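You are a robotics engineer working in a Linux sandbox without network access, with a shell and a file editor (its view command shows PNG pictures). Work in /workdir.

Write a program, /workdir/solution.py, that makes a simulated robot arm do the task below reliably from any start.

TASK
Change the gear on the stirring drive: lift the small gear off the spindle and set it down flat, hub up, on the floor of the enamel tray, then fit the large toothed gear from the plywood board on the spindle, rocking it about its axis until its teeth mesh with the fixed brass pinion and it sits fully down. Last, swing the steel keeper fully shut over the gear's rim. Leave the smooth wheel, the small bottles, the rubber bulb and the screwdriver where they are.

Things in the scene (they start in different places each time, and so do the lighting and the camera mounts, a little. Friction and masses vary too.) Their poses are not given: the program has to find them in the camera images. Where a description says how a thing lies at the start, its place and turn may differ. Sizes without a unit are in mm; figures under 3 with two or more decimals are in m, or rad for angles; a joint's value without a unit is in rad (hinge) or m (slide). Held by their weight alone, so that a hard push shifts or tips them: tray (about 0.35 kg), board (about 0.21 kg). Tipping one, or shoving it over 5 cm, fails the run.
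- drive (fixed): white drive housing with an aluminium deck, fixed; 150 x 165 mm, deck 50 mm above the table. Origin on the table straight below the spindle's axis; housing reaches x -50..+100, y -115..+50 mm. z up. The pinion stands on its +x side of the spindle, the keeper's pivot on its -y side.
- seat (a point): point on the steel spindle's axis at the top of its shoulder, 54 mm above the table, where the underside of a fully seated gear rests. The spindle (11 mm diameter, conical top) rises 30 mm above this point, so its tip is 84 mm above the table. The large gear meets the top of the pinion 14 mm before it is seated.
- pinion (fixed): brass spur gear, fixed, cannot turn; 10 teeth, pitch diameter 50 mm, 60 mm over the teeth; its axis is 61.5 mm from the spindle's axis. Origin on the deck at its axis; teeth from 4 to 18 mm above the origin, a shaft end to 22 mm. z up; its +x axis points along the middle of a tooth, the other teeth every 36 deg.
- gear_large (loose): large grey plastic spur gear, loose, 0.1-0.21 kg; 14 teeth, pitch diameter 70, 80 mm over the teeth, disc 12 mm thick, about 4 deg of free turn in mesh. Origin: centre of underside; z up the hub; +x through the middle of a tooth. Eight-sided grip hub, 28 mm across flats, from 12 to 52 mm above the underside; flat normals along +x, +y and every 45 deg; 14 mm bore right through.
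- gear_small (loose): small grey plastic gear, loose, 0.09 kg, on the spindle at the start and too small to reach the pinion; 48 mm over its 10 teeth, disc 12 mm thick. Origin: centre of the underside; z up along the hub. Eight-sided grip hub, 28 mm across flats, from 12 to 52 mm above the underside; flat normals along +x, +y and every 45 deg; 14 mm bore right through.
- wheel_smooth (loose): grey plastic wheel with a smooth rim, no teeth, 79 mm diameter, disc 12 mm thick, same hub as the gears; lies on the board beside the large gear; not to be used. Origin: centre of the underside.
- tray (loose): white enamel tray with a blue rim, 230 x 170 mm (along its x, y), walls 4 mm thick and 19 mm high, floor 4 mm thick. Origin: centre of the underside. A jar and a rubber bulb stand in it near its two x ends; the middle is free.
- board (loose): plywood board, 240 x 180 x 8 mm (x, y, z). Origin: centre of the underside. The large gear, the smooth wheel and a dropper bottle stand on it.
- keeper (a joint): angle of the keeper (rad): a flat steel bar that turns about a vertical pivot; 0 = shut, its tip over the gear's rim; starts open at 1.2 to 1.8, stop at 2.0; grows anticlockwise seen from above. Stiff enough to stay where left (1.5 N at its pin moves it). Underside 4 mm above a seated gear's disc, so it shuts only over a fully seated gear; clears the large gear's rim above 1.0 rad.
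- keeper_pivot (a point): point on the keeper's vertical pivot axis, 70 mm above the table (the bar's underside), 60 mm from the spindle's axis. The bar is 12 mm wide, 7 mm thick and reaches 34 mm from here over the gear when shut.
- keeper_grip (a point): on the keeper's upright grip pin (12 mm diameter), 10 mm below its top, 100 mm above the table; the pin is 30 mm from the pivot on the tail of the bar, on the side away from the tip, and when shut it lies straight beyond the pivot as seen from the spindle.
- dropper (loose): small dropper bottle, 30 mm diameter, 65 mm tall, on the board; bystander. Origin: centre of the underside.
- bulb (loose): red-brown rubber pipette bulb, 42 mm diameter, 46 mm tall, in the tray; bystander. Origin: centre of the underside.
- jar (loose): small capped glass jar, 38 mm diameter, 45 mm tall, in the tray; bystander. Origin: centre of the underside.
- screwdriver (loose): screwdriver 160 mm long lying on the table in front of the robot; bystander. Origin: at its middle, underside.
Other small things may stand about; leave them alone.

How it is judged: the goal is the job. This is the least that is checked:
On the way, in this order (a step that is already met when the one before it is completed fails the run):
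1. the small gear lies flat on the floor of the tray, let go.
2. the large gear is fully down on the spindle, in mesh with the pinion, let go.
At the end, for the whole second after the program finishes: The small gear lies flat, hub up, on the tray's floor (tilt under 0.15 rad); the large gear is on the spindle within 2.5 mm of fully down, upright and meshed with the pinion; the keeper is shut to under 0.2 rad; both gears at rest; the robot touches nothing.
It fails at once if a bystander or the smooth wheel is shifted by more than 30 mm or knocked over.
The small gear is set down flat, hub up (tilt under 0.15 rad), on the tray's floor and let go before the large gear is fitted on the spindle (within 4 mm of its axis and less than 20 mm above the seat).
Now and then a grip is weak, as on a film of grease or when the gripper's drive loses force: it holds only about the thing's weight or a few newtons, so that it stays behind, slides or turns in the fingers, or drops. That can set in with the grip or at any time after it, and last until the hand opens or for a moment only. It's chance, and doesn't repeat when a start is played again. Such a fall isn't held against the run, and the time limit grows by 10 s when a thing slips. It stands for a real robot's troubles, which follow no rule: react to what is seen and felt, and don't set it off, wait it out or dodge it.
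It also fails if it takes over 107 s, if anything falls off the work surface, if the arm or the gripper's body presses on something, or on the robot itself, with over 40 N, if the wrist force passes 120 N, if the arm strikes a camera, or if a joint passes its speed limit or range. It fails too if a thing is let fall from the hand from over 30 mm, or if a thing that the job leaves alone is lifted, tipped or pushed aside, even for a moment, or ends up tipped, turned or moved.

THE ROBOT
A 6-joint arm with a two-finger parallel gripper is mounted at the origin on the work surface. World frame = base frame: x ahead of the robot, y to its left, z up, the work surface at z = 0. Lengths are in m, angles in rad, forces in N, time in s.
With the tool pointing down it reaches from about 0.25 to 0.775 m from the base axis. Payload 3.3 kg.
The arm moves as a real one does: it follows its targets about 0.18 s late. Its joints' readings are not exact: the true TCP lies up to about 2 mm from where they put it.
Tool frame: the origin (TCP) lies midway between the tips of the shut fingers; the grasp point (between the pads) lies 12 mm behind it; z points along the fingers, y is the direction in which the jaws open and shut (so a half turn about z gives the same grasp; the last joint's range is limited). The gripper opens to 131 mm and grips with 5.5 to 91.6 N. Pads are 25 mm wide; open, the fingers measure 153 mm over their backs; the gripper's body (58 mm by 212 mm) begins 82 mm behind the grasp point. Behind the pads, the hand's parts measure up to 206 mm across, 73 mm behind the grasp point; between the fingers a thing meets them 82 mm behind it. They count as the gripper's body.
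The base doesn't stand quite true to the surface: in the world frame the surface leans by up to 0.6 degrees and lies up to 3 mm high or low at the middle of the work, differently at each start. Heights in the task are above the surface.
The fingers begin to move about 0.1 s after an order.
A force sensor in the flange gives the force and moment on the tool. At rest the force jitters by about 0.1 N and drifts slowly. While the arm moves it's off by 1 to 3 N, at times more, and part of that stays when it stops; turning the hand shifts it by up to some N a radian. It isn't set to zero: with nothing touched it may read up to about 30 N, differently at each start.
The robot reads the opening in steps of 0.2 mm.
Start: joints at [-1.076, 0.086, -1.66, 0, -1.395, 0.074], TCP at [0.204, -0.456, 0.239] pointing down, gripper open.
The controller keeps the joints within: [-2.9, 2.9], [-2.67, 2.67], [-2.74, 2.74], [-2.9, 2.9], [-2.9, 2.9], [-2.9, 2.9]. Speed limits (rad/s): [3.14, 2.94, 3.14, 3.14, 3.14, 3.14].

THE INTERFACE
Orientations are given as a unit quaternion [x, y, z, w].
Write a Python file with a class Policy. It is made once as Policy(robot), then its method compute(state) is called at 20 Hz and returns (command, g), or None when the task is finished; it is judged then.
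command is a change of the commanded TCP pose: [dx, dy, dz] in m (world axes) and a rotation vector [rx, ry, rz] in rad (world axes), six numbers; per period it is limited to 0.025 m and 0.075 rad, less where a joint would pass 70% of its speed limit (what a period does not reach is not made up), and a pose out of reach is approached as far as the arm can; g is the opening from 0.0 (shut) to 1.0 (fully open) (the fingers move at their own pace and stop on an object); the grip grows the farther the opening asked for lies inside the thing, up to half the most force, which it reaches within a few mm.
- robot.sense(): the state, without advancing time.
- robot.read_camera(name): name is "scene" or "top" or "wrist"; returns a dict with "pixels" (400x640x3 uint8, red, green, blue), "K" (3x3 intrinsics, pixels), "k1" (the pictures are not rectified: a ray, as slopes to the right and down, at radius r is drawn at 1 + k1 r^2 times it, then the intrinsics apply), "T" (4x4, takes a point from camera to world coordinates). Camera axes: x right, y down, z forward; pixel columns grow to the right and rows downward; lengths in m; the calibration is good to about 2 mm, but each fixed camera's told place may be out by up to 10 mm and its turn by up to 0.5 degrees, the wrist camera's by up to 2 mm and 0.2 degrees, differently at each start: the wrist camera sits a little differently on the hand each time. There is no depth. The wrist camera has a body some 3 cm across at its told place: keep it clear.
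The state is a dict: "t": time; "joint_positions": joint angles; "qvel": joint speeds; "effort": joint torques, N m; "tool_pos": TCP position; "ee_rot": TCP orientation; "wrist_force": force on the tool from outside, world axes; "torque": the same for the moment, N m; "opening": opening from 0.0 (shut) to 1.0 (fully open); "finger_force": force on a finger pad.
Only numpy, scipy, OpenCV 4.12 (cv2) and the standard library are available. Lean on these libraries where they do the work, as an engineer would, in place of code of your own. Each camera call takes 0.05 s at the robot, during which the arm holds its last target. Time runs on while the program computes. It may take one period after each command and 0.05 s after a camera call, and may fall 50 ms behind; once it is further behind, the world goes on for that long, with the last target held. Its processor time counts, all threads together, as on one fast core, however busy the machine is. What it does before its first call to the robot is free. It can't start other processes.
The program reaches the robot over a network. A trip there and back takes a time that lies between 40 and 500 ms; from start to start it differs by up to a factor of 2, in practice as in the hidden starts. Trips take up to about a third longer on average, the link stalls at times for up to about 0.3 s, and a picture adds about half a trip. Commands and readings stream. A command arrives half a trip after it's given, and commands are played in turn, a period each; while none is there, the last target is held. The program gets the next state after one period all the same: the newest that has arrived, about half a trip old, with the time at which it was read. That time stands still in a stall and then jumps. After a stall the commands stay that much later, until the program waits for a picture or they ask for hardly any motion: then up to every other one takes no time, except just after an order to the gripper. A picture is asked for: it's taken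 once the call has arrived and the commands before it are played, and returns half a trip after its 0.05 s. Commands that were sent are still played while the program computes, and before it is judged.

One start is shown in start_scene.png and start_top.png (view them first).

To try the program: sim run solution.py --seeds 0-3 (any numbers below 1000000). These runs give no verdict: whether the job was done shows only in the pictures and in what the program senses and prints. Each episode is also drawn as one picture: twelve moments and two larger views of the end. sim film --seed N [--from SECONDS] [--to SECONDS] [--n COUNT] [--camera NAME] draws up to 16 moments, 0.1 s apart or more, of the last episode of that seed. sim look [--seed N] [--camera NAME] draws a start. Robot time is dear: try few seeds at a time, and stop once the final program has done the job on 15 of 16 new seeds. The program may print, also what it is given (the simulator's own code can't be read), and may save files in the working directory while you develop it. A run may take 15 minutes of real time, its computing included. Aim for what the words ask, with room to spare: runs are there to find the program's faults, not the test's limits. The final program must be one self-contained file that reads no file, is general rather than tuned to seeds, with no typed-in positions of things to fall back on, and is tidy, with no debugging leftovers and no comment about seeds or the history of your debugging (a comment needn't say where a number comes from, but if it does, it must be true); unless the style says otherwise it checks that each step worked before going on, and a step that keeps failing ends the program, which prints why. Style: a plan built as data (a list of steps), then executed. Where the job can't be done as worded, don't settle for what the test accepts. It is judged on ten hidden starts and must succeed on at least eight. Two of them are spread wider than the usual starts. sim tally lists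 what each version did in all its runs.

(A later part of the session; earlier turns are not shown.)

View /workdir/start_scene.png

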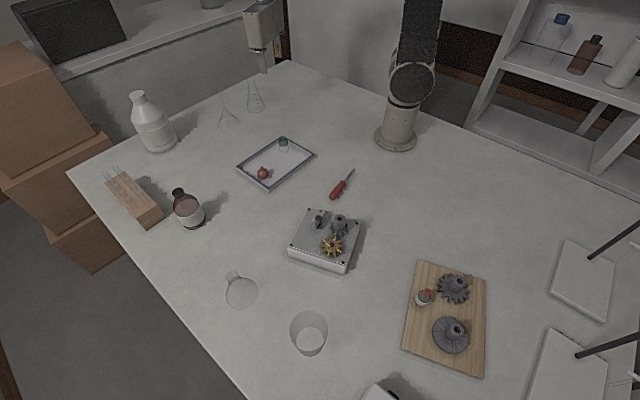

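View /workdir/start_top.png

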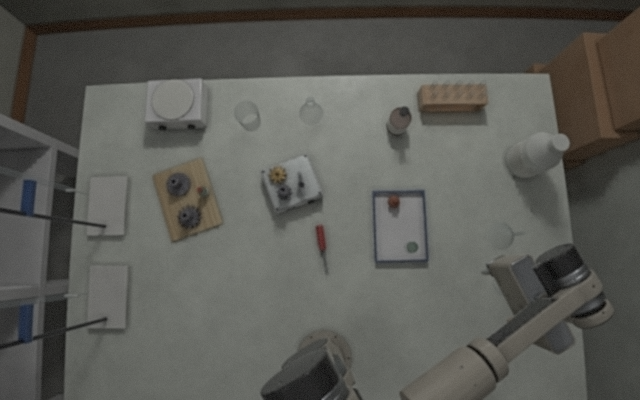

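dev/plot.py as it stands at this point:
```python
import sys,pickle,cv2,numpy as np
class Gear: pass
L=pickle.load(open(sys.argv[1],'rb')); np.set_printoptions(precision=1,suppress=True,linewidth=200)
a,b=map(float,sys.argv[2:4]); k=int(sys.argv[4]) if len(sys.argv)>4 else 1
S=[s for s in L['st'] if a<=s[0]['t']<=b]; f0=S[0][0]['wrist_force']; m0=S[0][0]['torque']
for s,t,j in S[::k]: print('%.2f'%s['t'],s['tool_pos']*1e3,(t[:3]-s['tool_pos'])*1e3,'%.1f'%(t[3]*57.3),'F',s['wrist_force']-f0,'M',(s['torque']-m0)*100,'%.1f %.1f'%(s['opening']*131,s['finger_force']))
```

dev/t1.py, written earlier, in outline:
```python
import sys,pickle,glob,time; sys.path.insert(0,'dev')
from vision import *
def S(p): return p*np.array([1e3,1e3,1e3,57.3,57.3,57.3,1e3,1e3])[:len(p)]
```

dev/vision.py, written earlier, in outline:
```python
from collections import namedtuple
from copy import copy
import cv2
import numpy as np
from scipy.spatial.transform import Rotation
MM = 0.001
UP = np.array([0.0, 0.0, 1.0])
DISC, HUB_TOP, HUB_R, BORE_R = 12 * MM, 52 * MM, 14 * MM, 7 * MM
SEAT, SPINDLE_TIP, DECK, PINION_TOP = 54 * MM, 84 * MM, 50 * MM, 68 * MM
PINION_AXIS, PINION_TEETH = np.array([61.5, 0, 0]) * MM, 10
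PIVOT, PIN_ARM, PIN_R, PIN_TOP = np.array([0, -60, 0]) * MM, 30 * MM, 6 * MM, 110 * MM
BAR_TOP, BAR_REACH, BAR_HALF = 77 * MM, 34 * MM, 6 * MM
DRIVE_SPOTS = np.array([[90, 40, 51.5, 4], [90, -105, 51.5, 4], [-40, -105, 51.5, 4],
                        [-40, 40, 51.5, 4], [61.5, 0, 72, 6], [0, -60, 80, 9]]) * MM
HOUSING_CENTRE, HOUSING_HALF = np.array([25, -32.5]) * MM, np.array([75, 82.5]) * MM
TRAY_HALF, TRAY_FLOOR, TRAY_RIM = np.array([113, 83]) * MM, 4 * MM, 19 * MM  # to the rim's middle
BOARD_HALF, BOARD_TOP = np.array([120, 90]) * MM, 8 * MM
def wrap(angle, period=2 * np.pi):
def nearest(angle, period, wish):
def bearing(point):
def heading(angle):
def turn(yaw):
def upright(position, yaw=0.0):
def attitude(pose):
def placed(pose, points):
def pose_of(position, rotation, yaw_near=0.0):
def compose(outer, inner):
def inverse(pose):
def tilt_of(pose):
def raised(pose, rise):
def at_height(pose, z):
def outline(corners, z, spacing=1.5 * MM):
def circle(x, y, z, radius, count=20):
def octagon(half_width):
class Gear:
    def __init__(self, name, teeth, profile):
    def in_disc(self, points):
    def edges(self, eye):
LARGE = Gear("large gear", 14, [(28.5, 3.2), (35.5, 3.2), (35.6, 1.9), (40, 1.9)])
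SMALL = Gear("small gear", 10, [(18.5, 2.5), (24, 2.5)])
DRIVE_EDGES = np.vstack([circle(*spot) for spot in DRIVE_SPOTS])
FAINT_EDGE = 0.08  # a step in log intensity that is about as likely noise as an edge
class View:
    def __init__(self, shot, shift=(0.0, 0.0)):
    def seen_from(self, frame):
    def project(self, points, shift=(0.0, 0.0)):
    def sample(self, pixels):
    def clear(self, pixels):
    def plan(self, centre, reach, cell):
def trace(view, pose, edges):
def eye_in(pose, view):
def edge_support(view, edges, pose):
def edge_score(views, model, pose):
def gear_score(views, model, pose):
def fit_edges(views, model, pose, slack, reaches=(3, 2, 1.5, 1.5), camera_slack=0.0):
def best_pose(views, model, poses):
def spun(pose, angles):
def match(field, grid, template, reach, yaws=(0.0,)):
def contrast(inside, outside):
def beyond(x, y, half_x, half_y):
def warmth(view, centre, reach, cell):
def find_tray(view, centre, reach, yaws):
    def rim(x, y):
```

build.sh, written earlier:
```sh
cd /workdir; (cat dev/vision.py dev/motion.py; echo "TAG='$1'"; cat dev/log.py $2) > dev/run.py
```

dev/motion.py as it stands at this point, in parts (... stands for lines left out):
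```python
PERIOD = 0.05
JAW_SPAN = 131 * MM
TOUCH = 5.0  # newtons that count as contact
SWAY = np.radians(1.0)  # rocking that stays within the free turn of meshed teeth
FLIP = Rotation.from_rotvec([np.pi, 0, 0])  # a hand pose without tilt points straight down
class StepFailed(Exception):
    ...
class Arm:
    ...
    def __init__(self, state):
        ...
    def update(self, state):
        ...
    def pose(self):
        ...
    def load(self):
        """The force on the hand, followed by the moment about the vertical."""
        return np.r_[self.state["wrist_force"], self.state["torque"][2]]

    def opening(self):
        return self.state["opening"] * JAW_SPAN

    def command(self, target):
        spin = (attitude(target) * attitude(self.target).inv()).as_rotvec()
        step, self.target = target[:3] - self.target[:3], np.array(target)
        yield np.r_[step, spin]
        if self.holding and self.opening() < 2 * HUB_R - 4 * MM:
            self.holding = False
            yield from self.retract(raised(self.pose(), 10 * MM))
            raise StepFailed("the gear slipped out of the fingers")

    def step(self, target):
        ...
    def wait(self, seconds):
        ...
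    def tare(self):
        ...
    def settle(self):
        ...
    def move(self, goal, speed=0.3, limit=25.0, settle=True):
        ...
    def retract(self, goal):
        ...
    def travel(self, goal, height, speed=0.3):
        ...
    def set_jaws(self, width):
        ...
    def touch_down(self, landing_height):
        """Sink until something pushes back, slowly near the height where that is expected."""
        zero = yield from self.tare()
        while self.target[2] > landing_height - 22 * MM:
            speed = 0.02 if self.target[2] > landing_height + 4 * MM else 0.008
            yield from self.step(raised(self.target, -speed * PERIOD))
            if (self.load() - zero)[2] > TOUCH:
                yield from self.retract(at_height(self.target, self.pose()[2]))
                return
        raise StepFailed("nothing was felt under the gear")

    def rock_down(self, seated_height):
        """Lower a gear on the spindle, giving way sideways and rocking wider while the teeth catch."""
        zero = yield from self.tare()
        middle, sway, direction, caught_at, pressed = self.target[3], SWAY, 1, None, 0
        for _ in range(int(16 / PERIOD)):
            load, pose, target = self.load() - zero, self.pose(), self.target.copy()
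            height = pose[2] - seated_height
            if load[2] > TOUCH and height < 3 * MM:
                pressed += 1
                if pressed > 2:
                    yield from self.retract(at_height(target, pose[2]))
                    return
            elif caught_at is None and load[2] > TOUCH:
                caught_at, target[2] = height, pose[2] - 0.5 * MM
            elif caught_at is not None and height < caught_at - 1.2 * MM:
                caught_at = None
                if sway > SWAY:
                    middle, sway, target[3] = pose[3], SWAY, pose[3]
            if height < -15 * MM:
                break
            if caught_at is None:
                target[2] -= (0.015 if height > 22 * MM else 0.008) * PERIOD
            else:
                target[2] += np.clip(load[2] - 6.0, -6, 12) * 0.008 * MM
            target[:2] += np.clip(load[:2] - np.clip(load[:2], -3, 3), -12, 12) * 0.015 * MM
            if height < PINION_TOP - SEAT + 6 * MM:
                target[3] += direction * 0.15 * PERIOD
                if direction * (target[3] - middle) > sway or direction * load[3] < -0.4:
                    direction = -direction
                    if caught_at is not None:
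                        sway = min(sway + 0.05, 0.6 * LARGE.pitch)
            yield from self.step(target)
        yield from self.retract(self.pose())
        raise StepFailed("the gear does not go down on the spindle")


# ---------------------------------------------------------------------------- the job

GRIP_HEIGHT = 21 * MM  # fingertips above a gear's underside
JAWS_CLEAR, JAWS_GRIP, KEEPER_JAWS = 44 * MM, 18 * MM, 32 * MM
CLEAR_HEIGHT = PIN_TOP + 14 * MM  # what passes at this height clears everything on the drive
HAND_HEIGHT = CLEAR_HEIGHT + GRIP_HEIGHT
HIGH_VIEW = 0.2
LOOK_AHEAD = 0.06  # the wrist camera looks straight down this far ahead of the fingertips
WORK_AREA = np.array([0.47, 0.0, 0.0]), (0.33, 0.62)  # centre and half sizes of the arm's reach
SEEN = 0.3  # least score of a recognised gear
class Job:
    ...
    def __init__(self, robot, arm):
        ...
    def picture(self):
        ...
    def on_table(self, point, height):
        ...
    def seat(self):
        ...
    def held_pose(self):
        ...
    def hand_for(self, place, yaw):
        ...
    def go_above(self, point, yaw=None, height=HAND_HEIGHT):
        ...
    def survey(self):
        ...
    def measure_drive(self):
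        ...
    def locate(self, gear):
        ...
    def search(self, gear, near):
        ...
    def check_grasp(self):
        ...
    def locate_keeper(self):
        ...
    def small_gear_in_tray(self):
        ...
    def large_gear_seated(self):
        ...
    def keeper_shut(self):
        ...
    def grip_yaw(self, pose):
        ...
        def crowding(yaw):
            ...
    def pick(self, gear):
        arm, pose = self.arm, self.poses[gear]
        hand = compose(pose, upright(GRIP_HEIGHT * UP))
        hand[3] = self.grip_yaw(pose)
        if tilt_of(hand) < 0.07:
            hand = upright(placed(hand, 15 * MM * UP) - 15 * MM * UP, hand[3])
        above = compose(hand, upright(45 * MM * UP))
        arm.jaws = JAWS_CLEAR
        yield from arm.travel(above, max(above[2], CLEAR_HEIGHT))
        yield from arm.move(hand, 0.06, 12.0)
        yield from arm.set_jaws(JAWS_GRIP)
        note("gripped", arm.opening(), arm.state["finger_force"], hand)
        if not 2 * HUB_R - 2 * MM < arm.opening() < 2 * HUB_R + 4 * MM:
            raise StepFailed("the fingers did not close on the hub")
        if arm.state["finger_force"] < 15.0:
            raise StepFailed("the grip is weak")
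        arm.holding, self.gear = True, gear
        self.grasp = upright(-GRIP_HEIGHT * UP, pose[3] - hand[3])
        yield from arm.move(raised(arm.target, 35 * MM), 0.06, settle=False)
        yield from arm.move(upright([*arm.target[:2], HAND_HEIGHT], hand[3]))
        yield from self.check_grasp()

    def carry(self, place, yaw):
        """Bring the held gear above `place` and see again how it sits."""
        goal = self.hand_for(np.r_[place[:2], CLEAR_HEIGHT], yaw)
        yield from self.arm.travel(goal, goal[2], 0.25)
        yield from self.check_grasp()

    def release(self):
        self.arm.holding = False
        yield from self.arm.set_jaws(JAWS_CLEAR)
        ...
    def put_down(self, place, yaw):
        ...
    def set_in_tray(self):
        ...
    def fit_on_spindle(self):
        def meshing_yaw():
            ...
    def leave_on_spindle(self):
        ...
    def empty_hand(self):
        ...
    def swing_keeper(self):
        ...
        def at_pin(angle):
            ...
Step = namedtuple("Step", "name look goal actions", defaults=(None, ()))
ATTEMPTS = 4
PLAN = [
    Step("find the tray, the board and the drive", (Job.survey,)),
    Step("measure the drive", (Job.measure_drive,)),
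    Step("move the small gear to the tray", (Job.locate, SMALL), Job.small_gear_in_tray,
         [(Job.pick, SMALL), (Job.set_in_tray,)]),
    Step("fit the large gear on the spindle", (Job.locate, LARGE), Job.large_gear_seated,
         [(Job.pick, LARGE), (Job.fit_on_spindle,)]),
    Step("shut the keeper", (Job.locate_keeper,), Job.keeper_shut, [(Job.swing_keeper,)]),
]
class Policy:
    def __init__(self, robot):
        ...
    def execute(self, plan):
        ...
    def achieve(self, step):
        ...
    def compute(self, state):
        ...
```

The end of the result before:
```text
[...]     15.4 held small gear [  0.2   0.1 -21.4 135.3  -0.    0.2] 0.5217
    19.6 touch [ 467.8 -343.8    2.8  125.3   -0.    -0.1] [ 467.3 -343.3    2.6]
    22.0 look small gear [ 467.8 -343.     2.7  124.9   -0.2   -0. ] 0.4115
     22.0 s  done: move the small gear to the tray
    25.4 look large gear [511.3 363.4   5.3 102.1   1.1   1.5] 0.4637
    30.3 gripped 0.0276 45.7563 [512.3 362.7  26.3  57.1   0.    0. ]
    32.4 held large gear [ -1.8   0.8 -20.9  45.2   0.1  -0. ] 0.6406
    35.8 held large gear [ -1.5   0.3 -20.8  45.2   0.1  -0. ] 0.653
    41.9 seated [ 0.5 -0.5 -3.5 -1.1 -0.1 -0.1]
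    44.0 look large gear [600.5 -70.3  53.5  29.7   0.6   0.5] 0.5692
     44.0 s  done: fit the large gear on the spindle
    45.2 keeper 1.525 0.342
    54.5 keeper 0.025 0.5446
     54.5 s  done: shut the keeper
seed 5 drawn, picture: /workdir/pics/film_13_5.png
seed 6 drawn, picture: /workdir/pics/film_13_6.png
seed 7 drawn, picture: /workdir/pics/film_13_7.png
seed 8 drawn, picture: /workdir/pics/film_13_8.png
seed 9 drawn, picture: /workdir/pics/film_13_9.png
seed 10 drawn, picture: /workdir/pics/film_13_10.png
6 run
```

```bash
cd /workdir; python3 dev/plot.py data/b_d23e.pkl 40 45.4 3|cut -c1-130; echo; python3 dev/plot.py data/b_0b42.pkl 10.3 12.2 2|cut -c1-130
cat > dev/t4.py <<'E'
import sys,pickle,glob,time; sys.path.insert(0,'dev')
from t1 import *
np.set_printoptions(precision=2)
ims=[]
for f in sorted(glob.glob(sys.argv[1])):
    L=pickle.load(open(f,'rb')); q=[n[2][1] for n in L['notes'] if n[2][0]=='drive'][0]
    F=np.array([s[0]['wrist_force'] for s in L['st']]); d=np.linalg.norm(F-F[0],axis=1); print(f,'peak',d.max().round(),L['st'][d.argmax()][0]['t'])
    for t,i,a in L['notes']:
        if a[0]=='keeper':
            v=View(L['shots'][i],q[6:]); A=np.arange(-.2,2.05,.025); s=np.array([edge_score([v],keeper_model(x),q[:6]) for x in A]); b=A[s.argmax()]; o=abs(A-b)>.13
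            print('  keeper %.2f %.2f  second %.2f %.2f'%(b,s.max(),A[o][s[o].argmax()],s[o].max()))
            ims.append(draw(L['shots'][i],v,[],placed(q[:6],[.01,-.03,.07]),85,2.5))
    import vision
    orig=cv2.minMaxLoc; R=[]
    def spy(r): R.append(r); return orig(r)
    cv2.minMaxLoc=spy; top=View(L['shots'][0]); c=np.array([.47,0,0]); Y=np.radians(np.arange(0,180,10))
    for fn,ar in((find_tray,Y),(find_board,Y),(find_pinion,.004)):
        R.clear(); fn(top,c,(.33,.62),ar); m=np.max(R,0); _,b,_,p=orig(m); cv2.circle(m,p,12 if fn is not find_board else 25,-1,-1); print('  ',fn.__name__,round(b,2),round(orig(m)[1],2),(np.array(orig(m)[3])-p)*4,end='')
    print(); cv2.minMaxLoc=orig
ims=ims[:12]
cv2.imwrite('m.png',np.vstack([np.hstack(ims[i:i+4]) for i in range(0,len(ims)-3,4)]))
E
python3 dev/t4.py 'data/b_*'
```

View /workdir/m.png

```text
40.02 [440.2 117.4 122.9] [ -0.2   0.4 -12.7] 16.3 F [0. 0. 0.] M [0. 0. 0.] 27.6 45.8
40.12 [439.4 116.9 115.2] [ 0.7  0.9 -5. ] 16.3 F [-0.2 -0.5 -0.1] M [-2.3  2.  -1.1] 27.6 45.8
40.33 [440.3 117.1 111.5] [-0.3  0.7 -1.3] 16.3 F [-0.7 -0.5  0.4] M [-0.8 -1.6 -0.2] 27.6 45.8
40.48 [440.4 117.1 111. ] [-0.3  0.7 -0.8] 16.3 F [-0.8 -0.2  0.6] M [-0.8 -1.8 -0.7] 27.6 45.8
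40.62 [440.4 117.1 110.9] [-0.4  0.7 -2.9] 16.3 F [-0.7 -0.6  0.8] M [-1.6 -0.9 -1.4] 27.6 45.8
40.75 [440.3 117.1 110.8] [-0.3  0.7 -5.1] 16.3 F [-0.6  0.   0.7] M [-1.5 -0.6 -0.7] 27.6 45.8
40.91 [440.4 117.1 110.1] [-0.4  0.7 -6.7] 16.3 F [-0.6 -0.2  1. ] M [-0.9 -0.4 -0.7] 27.6 45.8
41.08 [440.2 117.  107.6] [-0.2  0.7 -6.4] 16.3 F [-1.   0.2  0.9] M [-1.4 -1.1 -1.5] 27.6 45.8
41.23 [440.1 117.3 105.4] [-0.1  0.5 -6.5] 16.3 F [-1.2 -0.1  0.6] M [-1.2 -1.2 -1.4] 27.6 45.8
41.38 [440.1 117.5 103.4] [-0.1  0.3 -6.7] 16.3 F [-1.2 -0.2  0.1] M [-1.5 -1.8 -0.4] 27.6 45.8
41.52 [440.1 117.5 101.2] [-0.1  0.2 -6.7] 16.3 F [-0.5  0.1  0.5] M [-1.9 -1.3 -1.3] 27.6 45.8
41.67 [440.1 117.5  99. ] [-0.1  0.2 -6.9] 16.3 F [-1.   0.6  1.1] M [-1.9 -1.2 -1. ] 27.6 45.8
41.83 [440.1 117.5  96.5] [-0.1  0.2 -6.6] 16.3 F [-0.7  0.   0.6] M [-1.9 -0.6 -1.1] 27.6 45.8
41.85 [440.1 117.5  96.3] [-0.1  0.2 -7.5] 16.3 F [-0.1 -0.3  0.7] M [-2.1 -1.  -1.1] 27.6 45.8
42.13 [440.1 117.5  92.1] [-0.   0.2 -4.1] 17.2 F [-0.8 -0.4  0.9] M [-0.9 -0.4 -0.6] 27.6 45.8
42.29 [440.1 117.5  90.9] [-0.1  0.2 -4.2] 16.7 F [-0.6 -0.8  0.9] M [-1.8 -1.2  0.5] 27.6 45.8
42.42 [440.2 117.6  90. ] [-0.1  0.2 -4.4] 15.4 F [-0.8 -0.9  0.8] M [-1.1 -0.4  0.3] 27.6 45.8
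42.58 [440.1 117.5  88.6] [-0.1  0.2 -4.3] 15.9 F [-0.4 -0.8  0.6] M [-1.4 -1.4  0.2] 27.6 45.8
42.74 [440.1 117.5  87.3] [-0.1  0.2 -4.2] 17.2 F [-0.3 -0.4  1.1] M [-0.9 -0.8 -1.6] 27.6 45.8
42.77 [440.1 117.5  87.1] [-0.1  0.2 -4.7] 17.2 F [-0.7  0.1  1.4] M [-1.1 -0.7 -1.3] 27.6 45.8
43.03 [440.1 117.5  84.9] [-0.1  0.2 -3.4] 16.3 F [-0.5 -0.2  0.7] M [-1.5 -0.9 -0.7] 27.6 45.8
43.16 [440.1 117.5  84.1] [-0.   0.2 -3.8] 15.0 F [-0.6 -0.2  1.8] M [-0.9  0.3 -0.8] 27.6 45.8
43.32 [440.1 117.5  83.1] [-0.1  0.2 -4. ] 16.3 F [-0.3 -0.6  0.6] M [-1.4 -1.3 -0.3] 27.6 45.8
43.46 [440.1 117.6  82.3] [-0.1  0.2 -4.4] 17.6 F [-0.5 -0.9  0.3] M [-1.2 -0.8 -0.4] 27.6 45.8
43.62 [440.1 117.6  81. ] [-0.1  0.2 -4.3] 16.3 F [-1.   0.   1.3] M [-0.4 -0.1 -1.6] 27.6 45.8
43.77 [440.1 117.5  79.8] [-0.1  0.2 -4.2] 15.0 F [-0.2  0.1  0.8] M [-1.3 -1.  -1.1] 27.6 45.8
43.92 [440.1 117.5  78.7] [-0.1  0.2 -4.3] 16.3 F [-1.  -0.6  0.8] M [-1.2  0.3  0.2] 27.6 45.8
44.08 [440.1 117.5  77.4] [-0.   0.2 -4.3] 17.6 F [-0.5  0.2  1.7] M [-1.8 -0.5 -1.3] 27.6 45.8
44.22 [440.1 117.5  76.3] [-0.1  0.2 -4.3] 16.3 F [-0.5  0.3  0.5] M [-0.3 -0.8 -2.7] 27.6 45.8
44.38 [440.2 117.5  75. ] [-0.1  0.3 -4.2] 15.0 F [-0.4  0.8  0. ] M [-1.5 -1.5 -1.7] 27.6 45.8
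44.52 [440.3 117.4  74.3] [-0.3  0.3 -4.8] 16.3 F [-2.7  0.4 15.1] M [11.1 52.6 -1.3] 27.6 45.8
44.68 [440.7 117.5  74.3] [-0.7  0.3  0.1] 16.7 F [-4.6 -0.2 28.8] M [  4.9 111.7   2.5] 27.6 45.8
44.82 [441.2 117.5  74.2] [-1.1  0.3  0.1] 16.7 F [-7.9  0.  40. ] M [  7.4 168.4   4.3] 27.6 45.8
44.98 [441.3 117.5  74.2] [-1.3  0.3  0.1] 16.7 F [-11.   -0.8  51.2] M [ 12.6 221.5 -10.5] 27.6 45.8
45.12 [441.3 117.5  74.2] [-1.3  0.3  0.1] 16.7 F [-9.5 -0.5 45.6] M [  7.8 198.  -11.1] 27.6 45.8
45.26 [441.3 117.5  74.2] [-1.2  0.3  0.1] 16.7 F [-7.9 -0.2 40.9] M [ 16.9 152.6  -9.2] 27.6 45.8

10.32 [538.2  63.2  75.6] [-0.1  0.2 -0.6] -0.6 F [0. 0. 0.] M [0. 0. 0.] 39.0 0.0
10.44 [538.2  63.2  75.6] [-0.1  0.2 -0.6] -0.6 F [ 0.1 -0.3  0.3] M [-5.4 -0.6 -0.2] 27.6 45.8
10.51 [538.2  63.2  75.6] [-0.1  0.1 -0.6] -0.6 F [-0.3 -0.2  0.4] M [-6.2 -1.5 -0.5] 27.6 45.8
10.60 [538.2  63.2  75.6] [-0.1  0.1 -0.3] -0.6 F [-0.1 -0.3  0.5] M [-7.  -0.3  0.1] 27.7 25.7
10.73 [538.2  63.2  75.6] [-0.1  0.1  1.4] -0.6 F [-0.2 -0.2  0.4] M [-5.2 -1.1  0.1] 27.9 7.1
10.84 [538.1  63.2  75.4] [-0.1  0.1  4.7] -0.6 F [0.1 0.1 1.1] M [-2.2 -2.4 -0.7] 27.9 7.1
10.93 [538.1  63.2  75.4] [-0.1  0.1  9.2] -0.6 F [0.1 0.  1.1] M [-2.2 -2.8 -0. ] 27.9 7.1
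11.03 [538.1  63.2  75.5] [-0.1  0.1 14.4] -0.6 F [ 0. -0.  1.] M [-2.  -2.3 -0.3] 27.9 7.1
11.13 [536.1  62.8  76. ] [ 2.   0.5 19.3] -0.6 F [-0.7  0.  -0.4] M [ 3.1 -8.3  0.4] 27.9 7.1
11.22 [535.2  62.7  79.8] [ 2.9  0.7 20.7] -0.6 F [ 0.4 -0.5 -1.6] M [-2.   2.1 -0.3] 27.9 7.1
11.33 [536.8  63.   87.4] [ 1.3  0.4 17.5] -0.6 F [ 0.1 -0.3 -0.7] M [-1.4 -0.4  0.2] 27.9 7.1
11.42 [537.7  63.1  93.2] [ 0.4  0.2 14.9] -0.6 F [ 0.3 -0.7 -0.1] M [-0.5  0.6 -0.5] 27.9 7.1
11.53 [538.1  63.2  99.9] [0.  0.1 9.9] -0.6 F [ 0.5 -0.5 -0.6] M [-2.  -0.  -0.1] 27.7 7.1
11.64 [538.2  63.2 104.9] [-0.2  0.1  6.5] -0.6 F [-0.7 -0.1 -0.3] M [1.3 1.  0.1] 22.6 0.0
11.73 [538.4  63.2 108. ] [-0.1 -0.   7. ] -0.6 F [-0.  -0.2 -0.7] M [-0.7 -1.6  0.3] 18.7 0.0
11.82 [538.3  63.2 109.6] [-0.  -0.   5.3] -0.6 F [-0.5 -0.1 -0.2] M [-1.1 -1.3 -0.2] 18.0 0.0
11.93 [537.8  63.1 111.7] [0.4 0.1 3.2] -0.6 F [-0.2 -0.7 -0.2] M [-0.5  0.7  0.3] 18.0 0.0
12.02 [538.2  63.2 114.1] [ 0.  -0.   0.9] -0.6 F [ 0.4 -0.5  0.3] M [-1.5 -1.8  1. ] 18.0 0.0
12.12 [538.5  63.3 115.3] [-0.2 -0.1 -0.3] -0.6 F [-0.2  0.2 -0. ] M [-0.4 -0.5  0.8] 18.0 0.0
data/b_03d5.pkl peak 28.0 40.75
  keeper 1.17 0.45  second 1.55 0.10
  keeper -0.00 0.44  second 0.52 0.09
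   find_tray 0.07 0.03 [-48   8]   find_board 0.38 0.17 [-100  -20]   find_pinion 0.31 0.19 [-192  380]
data/b_0b42.pkl peak 27.0 51.5333
  keeper 1.22 0.36  second -0.00 0.07
  keeper -0.03 0.56  second 0.22 0.09
   find_tray 0.15 0.07 [-48   4]   find_board 0.31 0.13 [100  16]   find_pinion 0.44 0.18 [ 20 336]
data/b_1f25.pkl peak 21.0 42.5583
  keeper 1.45 0.58  second 0.97 0.09
  keeper -0.00 0.54  second 0.27 0.14
   find_tray 0.17 0.08 [-52   0]   find_board 0.37 0.16 [-100   20]   find_pinion 0.52 0.21 [-156  264]
data/b_37b8.pkl peak 22.0 41.7667
  keeper 1.52 0.34  second 0.82 0.09
  keeper 0.02 0.54  second 0.42 0.12
   find_tray 0.13 0.06 [-48   4]   find_board 0.3 0.14 [-100   16]   find_pinion 0.42 0.17 [ 132 -416]
data/b_5a4d.pkl peak 33.0 41.6833
  keeper 1.32 0.38  second 0.40 0.08
  keeper -0.00 0.26  second 0.52 0.09
   find_tray 0.17 0.07 [48  8]   find_board 0.34 0.15 [-96  32]   find_pinion 0.49 0.19 [ -52 -328]
data/b_d23e.pkl peak 50.0 45.0083
  keeper 1.32 0.35  second -0.00 0.10
  keeper -0.03 0.41  second 0.37 0.07
   find_tray 0.13 0.06 [-52   0]   find_board 0.37 0.15 [96 36]   find_pinion 0.42 0.2 [-176  288]
```

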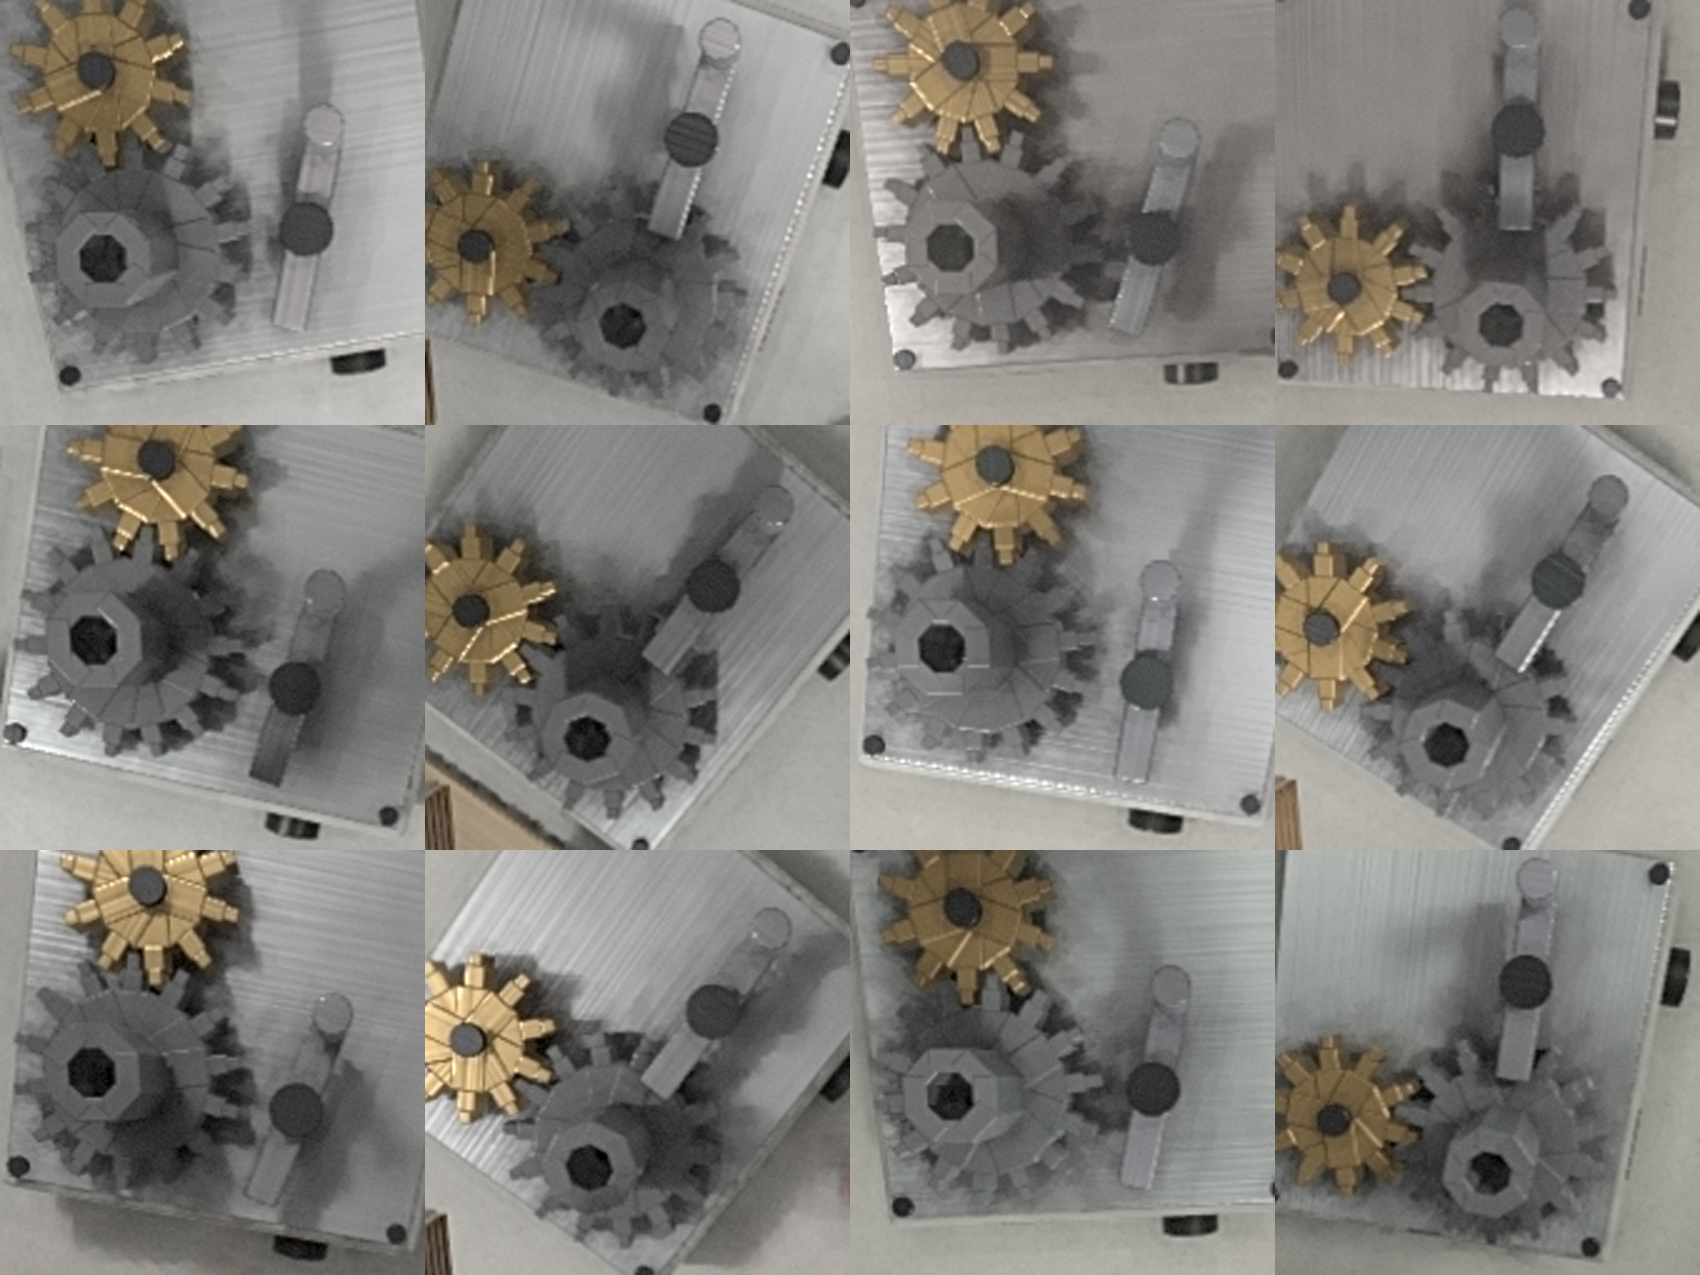

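```bash
cd /workdir; python3 - <<'E'
s=open('dev/motion.py').read()
a=s.index('    def rock_down'); b=s.index('# ---------------------------------------------------------------------------- the job')
s=s[:a]+'''    def unload(self):
        """Take the push off after a touch from above."""
        yield from self.retract(at_height(self.target, self.pose()[2] + MM))

    def rock_down(self, seated_height):
        """Lower a gear on the spindle, giving way sideways and rocking wider while the teeth catch."""
        zero = yield from self.tare()
        middle, sway, direction, caught_at = self.target[3], SWAY, 1, None
        for _ in range(int(16 / PERIOD)):
            load, pose, target = self.load() - zero, self.pose(), self.target.copy()
            height = pose[2] - seated_height
            if height < -15 * MM:
                break
            if load[2] > TOUCH and height < 5 * MM:
                yield from self.unload()
                return
            if caught_at is None and load[2] > TOUCH:
                caught_at, target[2] = height, pose[2]
            elif caught_at is not None and height < caught_at - 1.5 * MM:
                caught_at = None
                if sway > SWAY:  # the teeth have dropped in at this turn
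                    middle, sway, target[3] = pose[3], SWAY, pose[3]

            if caught_at is None:
                target[2] -= np.interp(height, [4 * MM, 20 * MM, 24 * MM], [0.006, 0.008, 0.015]) * PERIOD
            else:  # keep up a light push
                target[2] += np.clip(load[2] - 6.0, -6, 12) * 0.008 * MM
            target[:2] += np.clip(load[:2] - np.clip(load[:2], -3, 3), -12, 12) * 0.015 * MM
            if height < PINION_TOP - SEAT + 6 * MM:
                target[3] += direction * 0.15 * PERIOD
                if direction * (target[3] - middle) > sway or direction * load[3] < -0.4:
                    direction = -direction
                    if caught_at is not None:
                        sway = min(sway + 0.06, 0.6 * LARGE.pitch)
            yield from self.step(target)
        yield from self.unload()
        raise StepFailed("the gear does not go down on the spindle")


'''+s[b:]
s=s.replace('''                yield from self.retract(at_height(self.target, self.pose()[2]))
''','''                yield from self.unload()
''')
s=s.replace('''    def command(self''','''    def grip_is_firm(self):
        return self.state["finger_force"] > 15.0

    def command(self''')
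s=s.replace('''        if arm.state["finger_force"] < 15.0:''','''        if not arm.grip_is_firm():''')
s=s.replace('''        yield from self.check_grasp()

    def carry''','''        yield from self.check_grasp()
        if not arm.grip_is_firm() or self.grasp[2] < -GRIP_HEIGHT - 6 * MM:
            yield from self.put_down(pose[:3], hand[3])
            raise StepFailed("the grip was giving way, so the gear was put back")

    def carry''')
open('dev/motion.py','w').write(s)
E
cat > dev/inj.py <<'E'

_rng=np.random.default_rng()
_carry=Job.carry; _fit=Job.fit_on_spindle; _dropped=set()
def carry(self,place,yaw):
    g=self.gear
    if g.name in _dropped or g.name not in DROP:
        yield from _carry(self,place,yaw); return
    _dropped.add(g.name); frac=_rng.uniform(.05,.95); p0=self.arm.target[:2].copy(); D=np.linalg.norm(place[:2]-p0); n=None
    try:
        for c in _carry(self,place,yaw):
            if n is None and np.linalg.norm(self.arm.target[:2]-p0)>frac*D: n=0; note('DROP',g.name,frac,self.arm.target); self.arm.jaws=.031
            if n is not None:
                n+=1
                if n==4: self.arm.jaws=JAWS_GRIP
            yield c
    finally: pass
Job.carry=carry
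def fit(self):
    m,d=self.mesh_yaw,self.drive.copy(); e=_rng.choice([-1,1])*_rng.uniform(.08,.22); a=_rng.uniform(0,6.28)
    self.mesh_yaw+=e; self.drive[:3]+=.0025*heading(a); note('ERR',e*57.3,.0025*heading(a))
    try: yield from _fit(self)
    finally: self.mesh_yaw,self.drive=m,d
PLAN[3].actions[1]=(fit,)
DROP=('small gear','large gear')
E
sh dev/build.sh c dev/inj.py; sim run dev/run.py --seeds 11-14 | grep -v -e survey -e 'done: [fm][ie][na]'
```

```text
seed 11: ran (43.08 s, 5.82 s of it while the program computed)
  peaks (forces smoothed over 0.04 s; joint_speed as a share of its limit): {'wrist_N': 5.82, 'joint_speed': 0.44}
  printed:
    log c_c98f
    5.8 drive [543.  -63.3  -3.3  16.1   0.1  -0.   -1.9  -1.8] 0.8521
    7.0 look small gear [542.7 -63.4  51.   51.3   0.   -0.6] 0.4518
    11.0 gripped 0.0276 45.7982 [542.4 -63.4  71.9   6.3   0.    0. ]
    13.0 held small gear [ -0.1   1.4 -21.1  44.7   0.   -0. ] 0.6544
    14.6 DROP small gear 0.3642 [557.4 102.5 145.1   3.9  -0.    0. ]
     15.8 s  move the small gear to the tray: the gear slipped out of the fingers
    17.9 wide small gear [602.5   4.6   5.5   6.4   1.9  17.2] 0.1269
    21.2 wide small gear [645.6 325.9  61.9 162.2  19.   -8.4] 0.1423
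     21.2 s  move the small gear to the tray: the small gear is nowhere to be seen with its hub up
    24.4 wide small gear [613.   -0.    1.9  56.9 -21.8  -4.2] 0.1039
    27.6 wide small gear [645.  325.9  62.3  18.9  19.3  -7.8] 0.1231
     27.6 s  move the small gear to the tray: the small gear is nowhere to be seen with its hub up
    30.8 wide small gear [496.7 285.1   5.8  72.    1.8  -1.6] 0.1084
    34.2 wide small gear [640.  308.3  45.9  64.5  -5.5   0.2] 0.1375
     34.2 s  move the small gear to the tray: the small gear is nowhere to be seen with its hub up
    37.5 wide small gear [496.5 286.2   3.9  71.1   2.2  -2. ] 0.1061
    40.8 wide small gear [646.3 325.7  62.   27.6  18.9  -9.2] 0.1489
     40.8 s  move the small gear to the tray: the small gear is nowhere to be seen with its hub up
    Giving up: could not move the small gear to the tray: the small gear is nowhere to be seen with its hub up.
seed 12: ran (55.18 s, 6.63 s of it while the program computed)
  peaks (forces smoothed over 0.04 s; joint_speed as a share of its limit): {'wrist_N': 5.09, 'joint_speed': 0.44}
  printed:
    log c_052b
    5.9 drive [522.1  13.4   2.7 337.6  -0.1  -0.1  -0.3   0. ] 0.8603
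    7.2 look small gear [521.5  13.4  55.3 172.2   0.4  -0.2] 0.5421
    10.8 gripped 0.0276 45.7956 [521.3  13.2  76.3  -7.8   0.    0. ]
    12.7 held small gear [ -0.5   0.5 -21.1 180.7   0.    0. ] 0.4465
    13.6 DROP small gear 0.0787 [513.9 -20.4 145.   -7.2  -0.   -0. ]
     14.8 s  move the small gear to the tray: the gear slipped out of the fingers
    16.6 wide small gear [583.3 -11.6  65.8 102.7 -12.1 -33. ] 0.1842
    19.3 close small gear [583.4  -9.8  64.5 138.4 -10.9 -33.2] 0.1104
    21.3 wide small gear [579.8 -12.7  59.4 140.6 -18.4   0.2] 0.193
    24.6 close small gear [579.5 -11.3  57.9 178.9 -15.7   0.6] 0.0
     24.6 s  move the small gear to the tray: the small gear is nowhere to be seen with its hub up
    26.2 wide small gear [578.1 -14.2  65.8 138.7 -19.6   2.6] 0.2019
    28.7 close small gear [580.4 -12.8  56.3 175.7 -19.8   2.2] 0.0
    30.8 wide small gear [580.3 -13.6  66.4  66.1 -19.5 -10.9] 0.1934
    34.4 close small gear [580.1 -11.4  60.7 105.9 -17.2  -8.9] 0.0
     34.4 s  move the small gear to the tray: the small gear is nowhere to be seen with its hub up
    36.1 wide small gear [520.  -25.7   7.1 143.8  10.5   1. ] 0.2019
    38.5 close small gear [523.8 -47.2 -18.  184.   -1.8  -1. ] 0.0586
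    40.5 wide small gear [580.  -13.1  60.2 177.  -19.   -0.2] 0.1905
    43.8 close small gear [579.1 -12.   60.8 179.2 -16.6   0.4] 0.0
     43.8 s  move the small gear to the tray: the small gear is nowhere to be seen with its hub up
    45.4 wide small gear [519.9 -25.5   6.2 142.   10.5   1. ] 0.2185
    48.0 close small gear [521.4 -25.1   2.1 143.7  10.8  -1.8] 0.1046
    50.1 wide small gear [578.7 -13.   62.1 140.5 -18.2   0.2] 0.2153
    53.4 close small gear [578.7 -11.8  62.4 215.1 -15.8  -0.1] 0.0
     53.4 s  move the small gear to the tray: the small gear is nowhere to be seen with its hub up
    Giving up: could not move the small gear to the tray: the small gear is nowhere to be seen with its hub up.
seed 13: ran (45.55 s, 3.33 s of it while the program computed)
  peaks (forces smoothed over 0.04 s; joint_speed as a share of its limit): {'wrist_N': 4.97, 'joint_speed': 0.44}
  printed:
    log c_b0e6
    6.0 drive [650.5 -25.3   0.1 343.3   0.2   0.1  -1.9  -0.2] 0.838
    7.4 look small gear [650.3 -25.6  54.2  94.5  -0.    0.3] 0.4739
    10.8 gripped 0.0276 45.7999 [650.5 -25.6  75.2   4.4   0.    0. ]
    12.7 held small gear [ -0.4   0.9 -21.1  90.   -0.    0.1] 0.4958
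    14.8 DROP small gear 0.6305 [ 503.1 -279.6  145.1    1.6    0.    -0.1]
     16.2 s  move the small gear to the tray: the gear slipped out of the fingers
    17.8 wide small gear [ 491.6 -370.5   15.1  114.1    0.6   -0.2] 0.1637
    20.7 wide small gear [ 498.7 -341.2    8.7  147.6   -2.7   -7.2] 0.1276
     20.7 s  move the small gear to the tray: the small gear is nowhere to be seen with its hub up
    23.9 wide small gear [ 499.  -343.4    8.9   46.4   -5.    -6.9] 0.1675
    26.8 wide small gear [ 514.5 -353.9    9.6   43.7    0.6    1.7] 0.1688
     26.8 s  move the small gear to the tray: the small gear is nowhere to be seen with its hub up
    29.7 wide small gear [ 490.9 -369.8   23.4  149.4    1.3    0.4] 0.1973
    31.9 close small gear [ 488.8 -369.3   40.6  146.8    1.4    2.7] 0.0993
    33.6 wide small gear [ 490.  -334.1   23.5    7.1   22.5   27.9] 0.1909
    36.6 close small gear [ 491.8 -332.2   24.8   48.3   21.8   25.4] 0.1714
     36.6 s  move the small gear to the tray: the small gear is nowhere to be seen with its hub up
    38.0 wide small gear [ 497.6 -343.4    8.    47.4   -5.4   -5. ] 0.1655
    40.9 wide small gear [ 489.  -369.9   37.    75.4    0.1    0.2] 0.2203
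    43.7 close small gear [ 488.6 -369.5   49.7   76.1    0.     0.1] 0.0843
     43.7 s  move the small gear to the tray: the small gear is nowhere to be seen with its hub up
    Giving up: could not move the small gear to the tray: the small gear is nowhere to be seen with its hub up.
seed 14: ran (42.68 s, 5.65 s of it while the program computed)
  peaks (forces smoothed over 0.04 s; joint_speed as a share of its limit): {'wrist_N': 5.8, 'joint_speed': 0.44}
  printed:
    log c_8055
    6.0 drive [618.8 -66.6   1.1  24.4   0.   -0.1  -1.1  -1. ] 0.8024
    7.2 look small gear [618.3 -66.9  54.6  49.4   0.3   0.2] 0.4357
    10.8 gripped 0.0276 45.799 [618.4 -67.   75.6   4.4   0.    0. ]
    12.7 held small gear [ -0.2   0.7 -21.   45.6   0.   -0. ] 0.2903
    14.1 DROP small gear 0.3715 [ 538.8 -181.8  145.     2.7   -0.     0. ]
     15.4 s  move the small gear to the tray: the gear slipped out of the fingers
    17.2 wide small gear [ 590.  -155.8   12.9   24.7    1.6    2.2] 0.1368
    20.6 wide small gear [ 591.1 -156.9   11.    23.2    0.1    0.9] 0.1409
     20.6 s  move the small gear to the tray: the small gear is nowhere to be seen with its hub up
    23.8 wide small gear [ 589.9 -153.     7.5   25.5    3.1    3.9] 0.112
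    27.1 wide small gear [ 608.5 -160.8   81.4  146.   -33.3   25.2] 0.113
     27.1 s  move the small gear to the tray: the small gear is nowhere to be seen with its hub up
    30.4 wide small gear [ 589.9 -153.6    8.3   25.8    2.6    3.7] 0.1115
    33.9 wide small gear [ 589.7 -155.6   10.9   25.7    1.6    2.4] 0.1497
     33.9 s  move the small gear to the tray: the small gear is nowhere to be seen with its hub up
    37.1 wide small gear [ 589.4 -155.1   13.7   62.     2.6    2.5] 0.1192
    40.4 wide small gear [ 589.5 -155.    11.3   25.5    2.4    2.6] 0.1578
     40.4 s  move the small gear to the tray: the small gear is nowhere to be seen with its hub up
    Giving up: could not move the small gear to the tray: the small gear is nowhere to be seen with its hub up.
seed 11 drawn, picture: /workdir/pics/film_17_11.png
seed 12 drawn, picture: /workdir/pics/film_17_12.png
seed 13 drawn, picture: /workdir/pics/film_17_13.png
seed 14 drawn, picture: /workdir/pics/film_17_14.png
4 run
```

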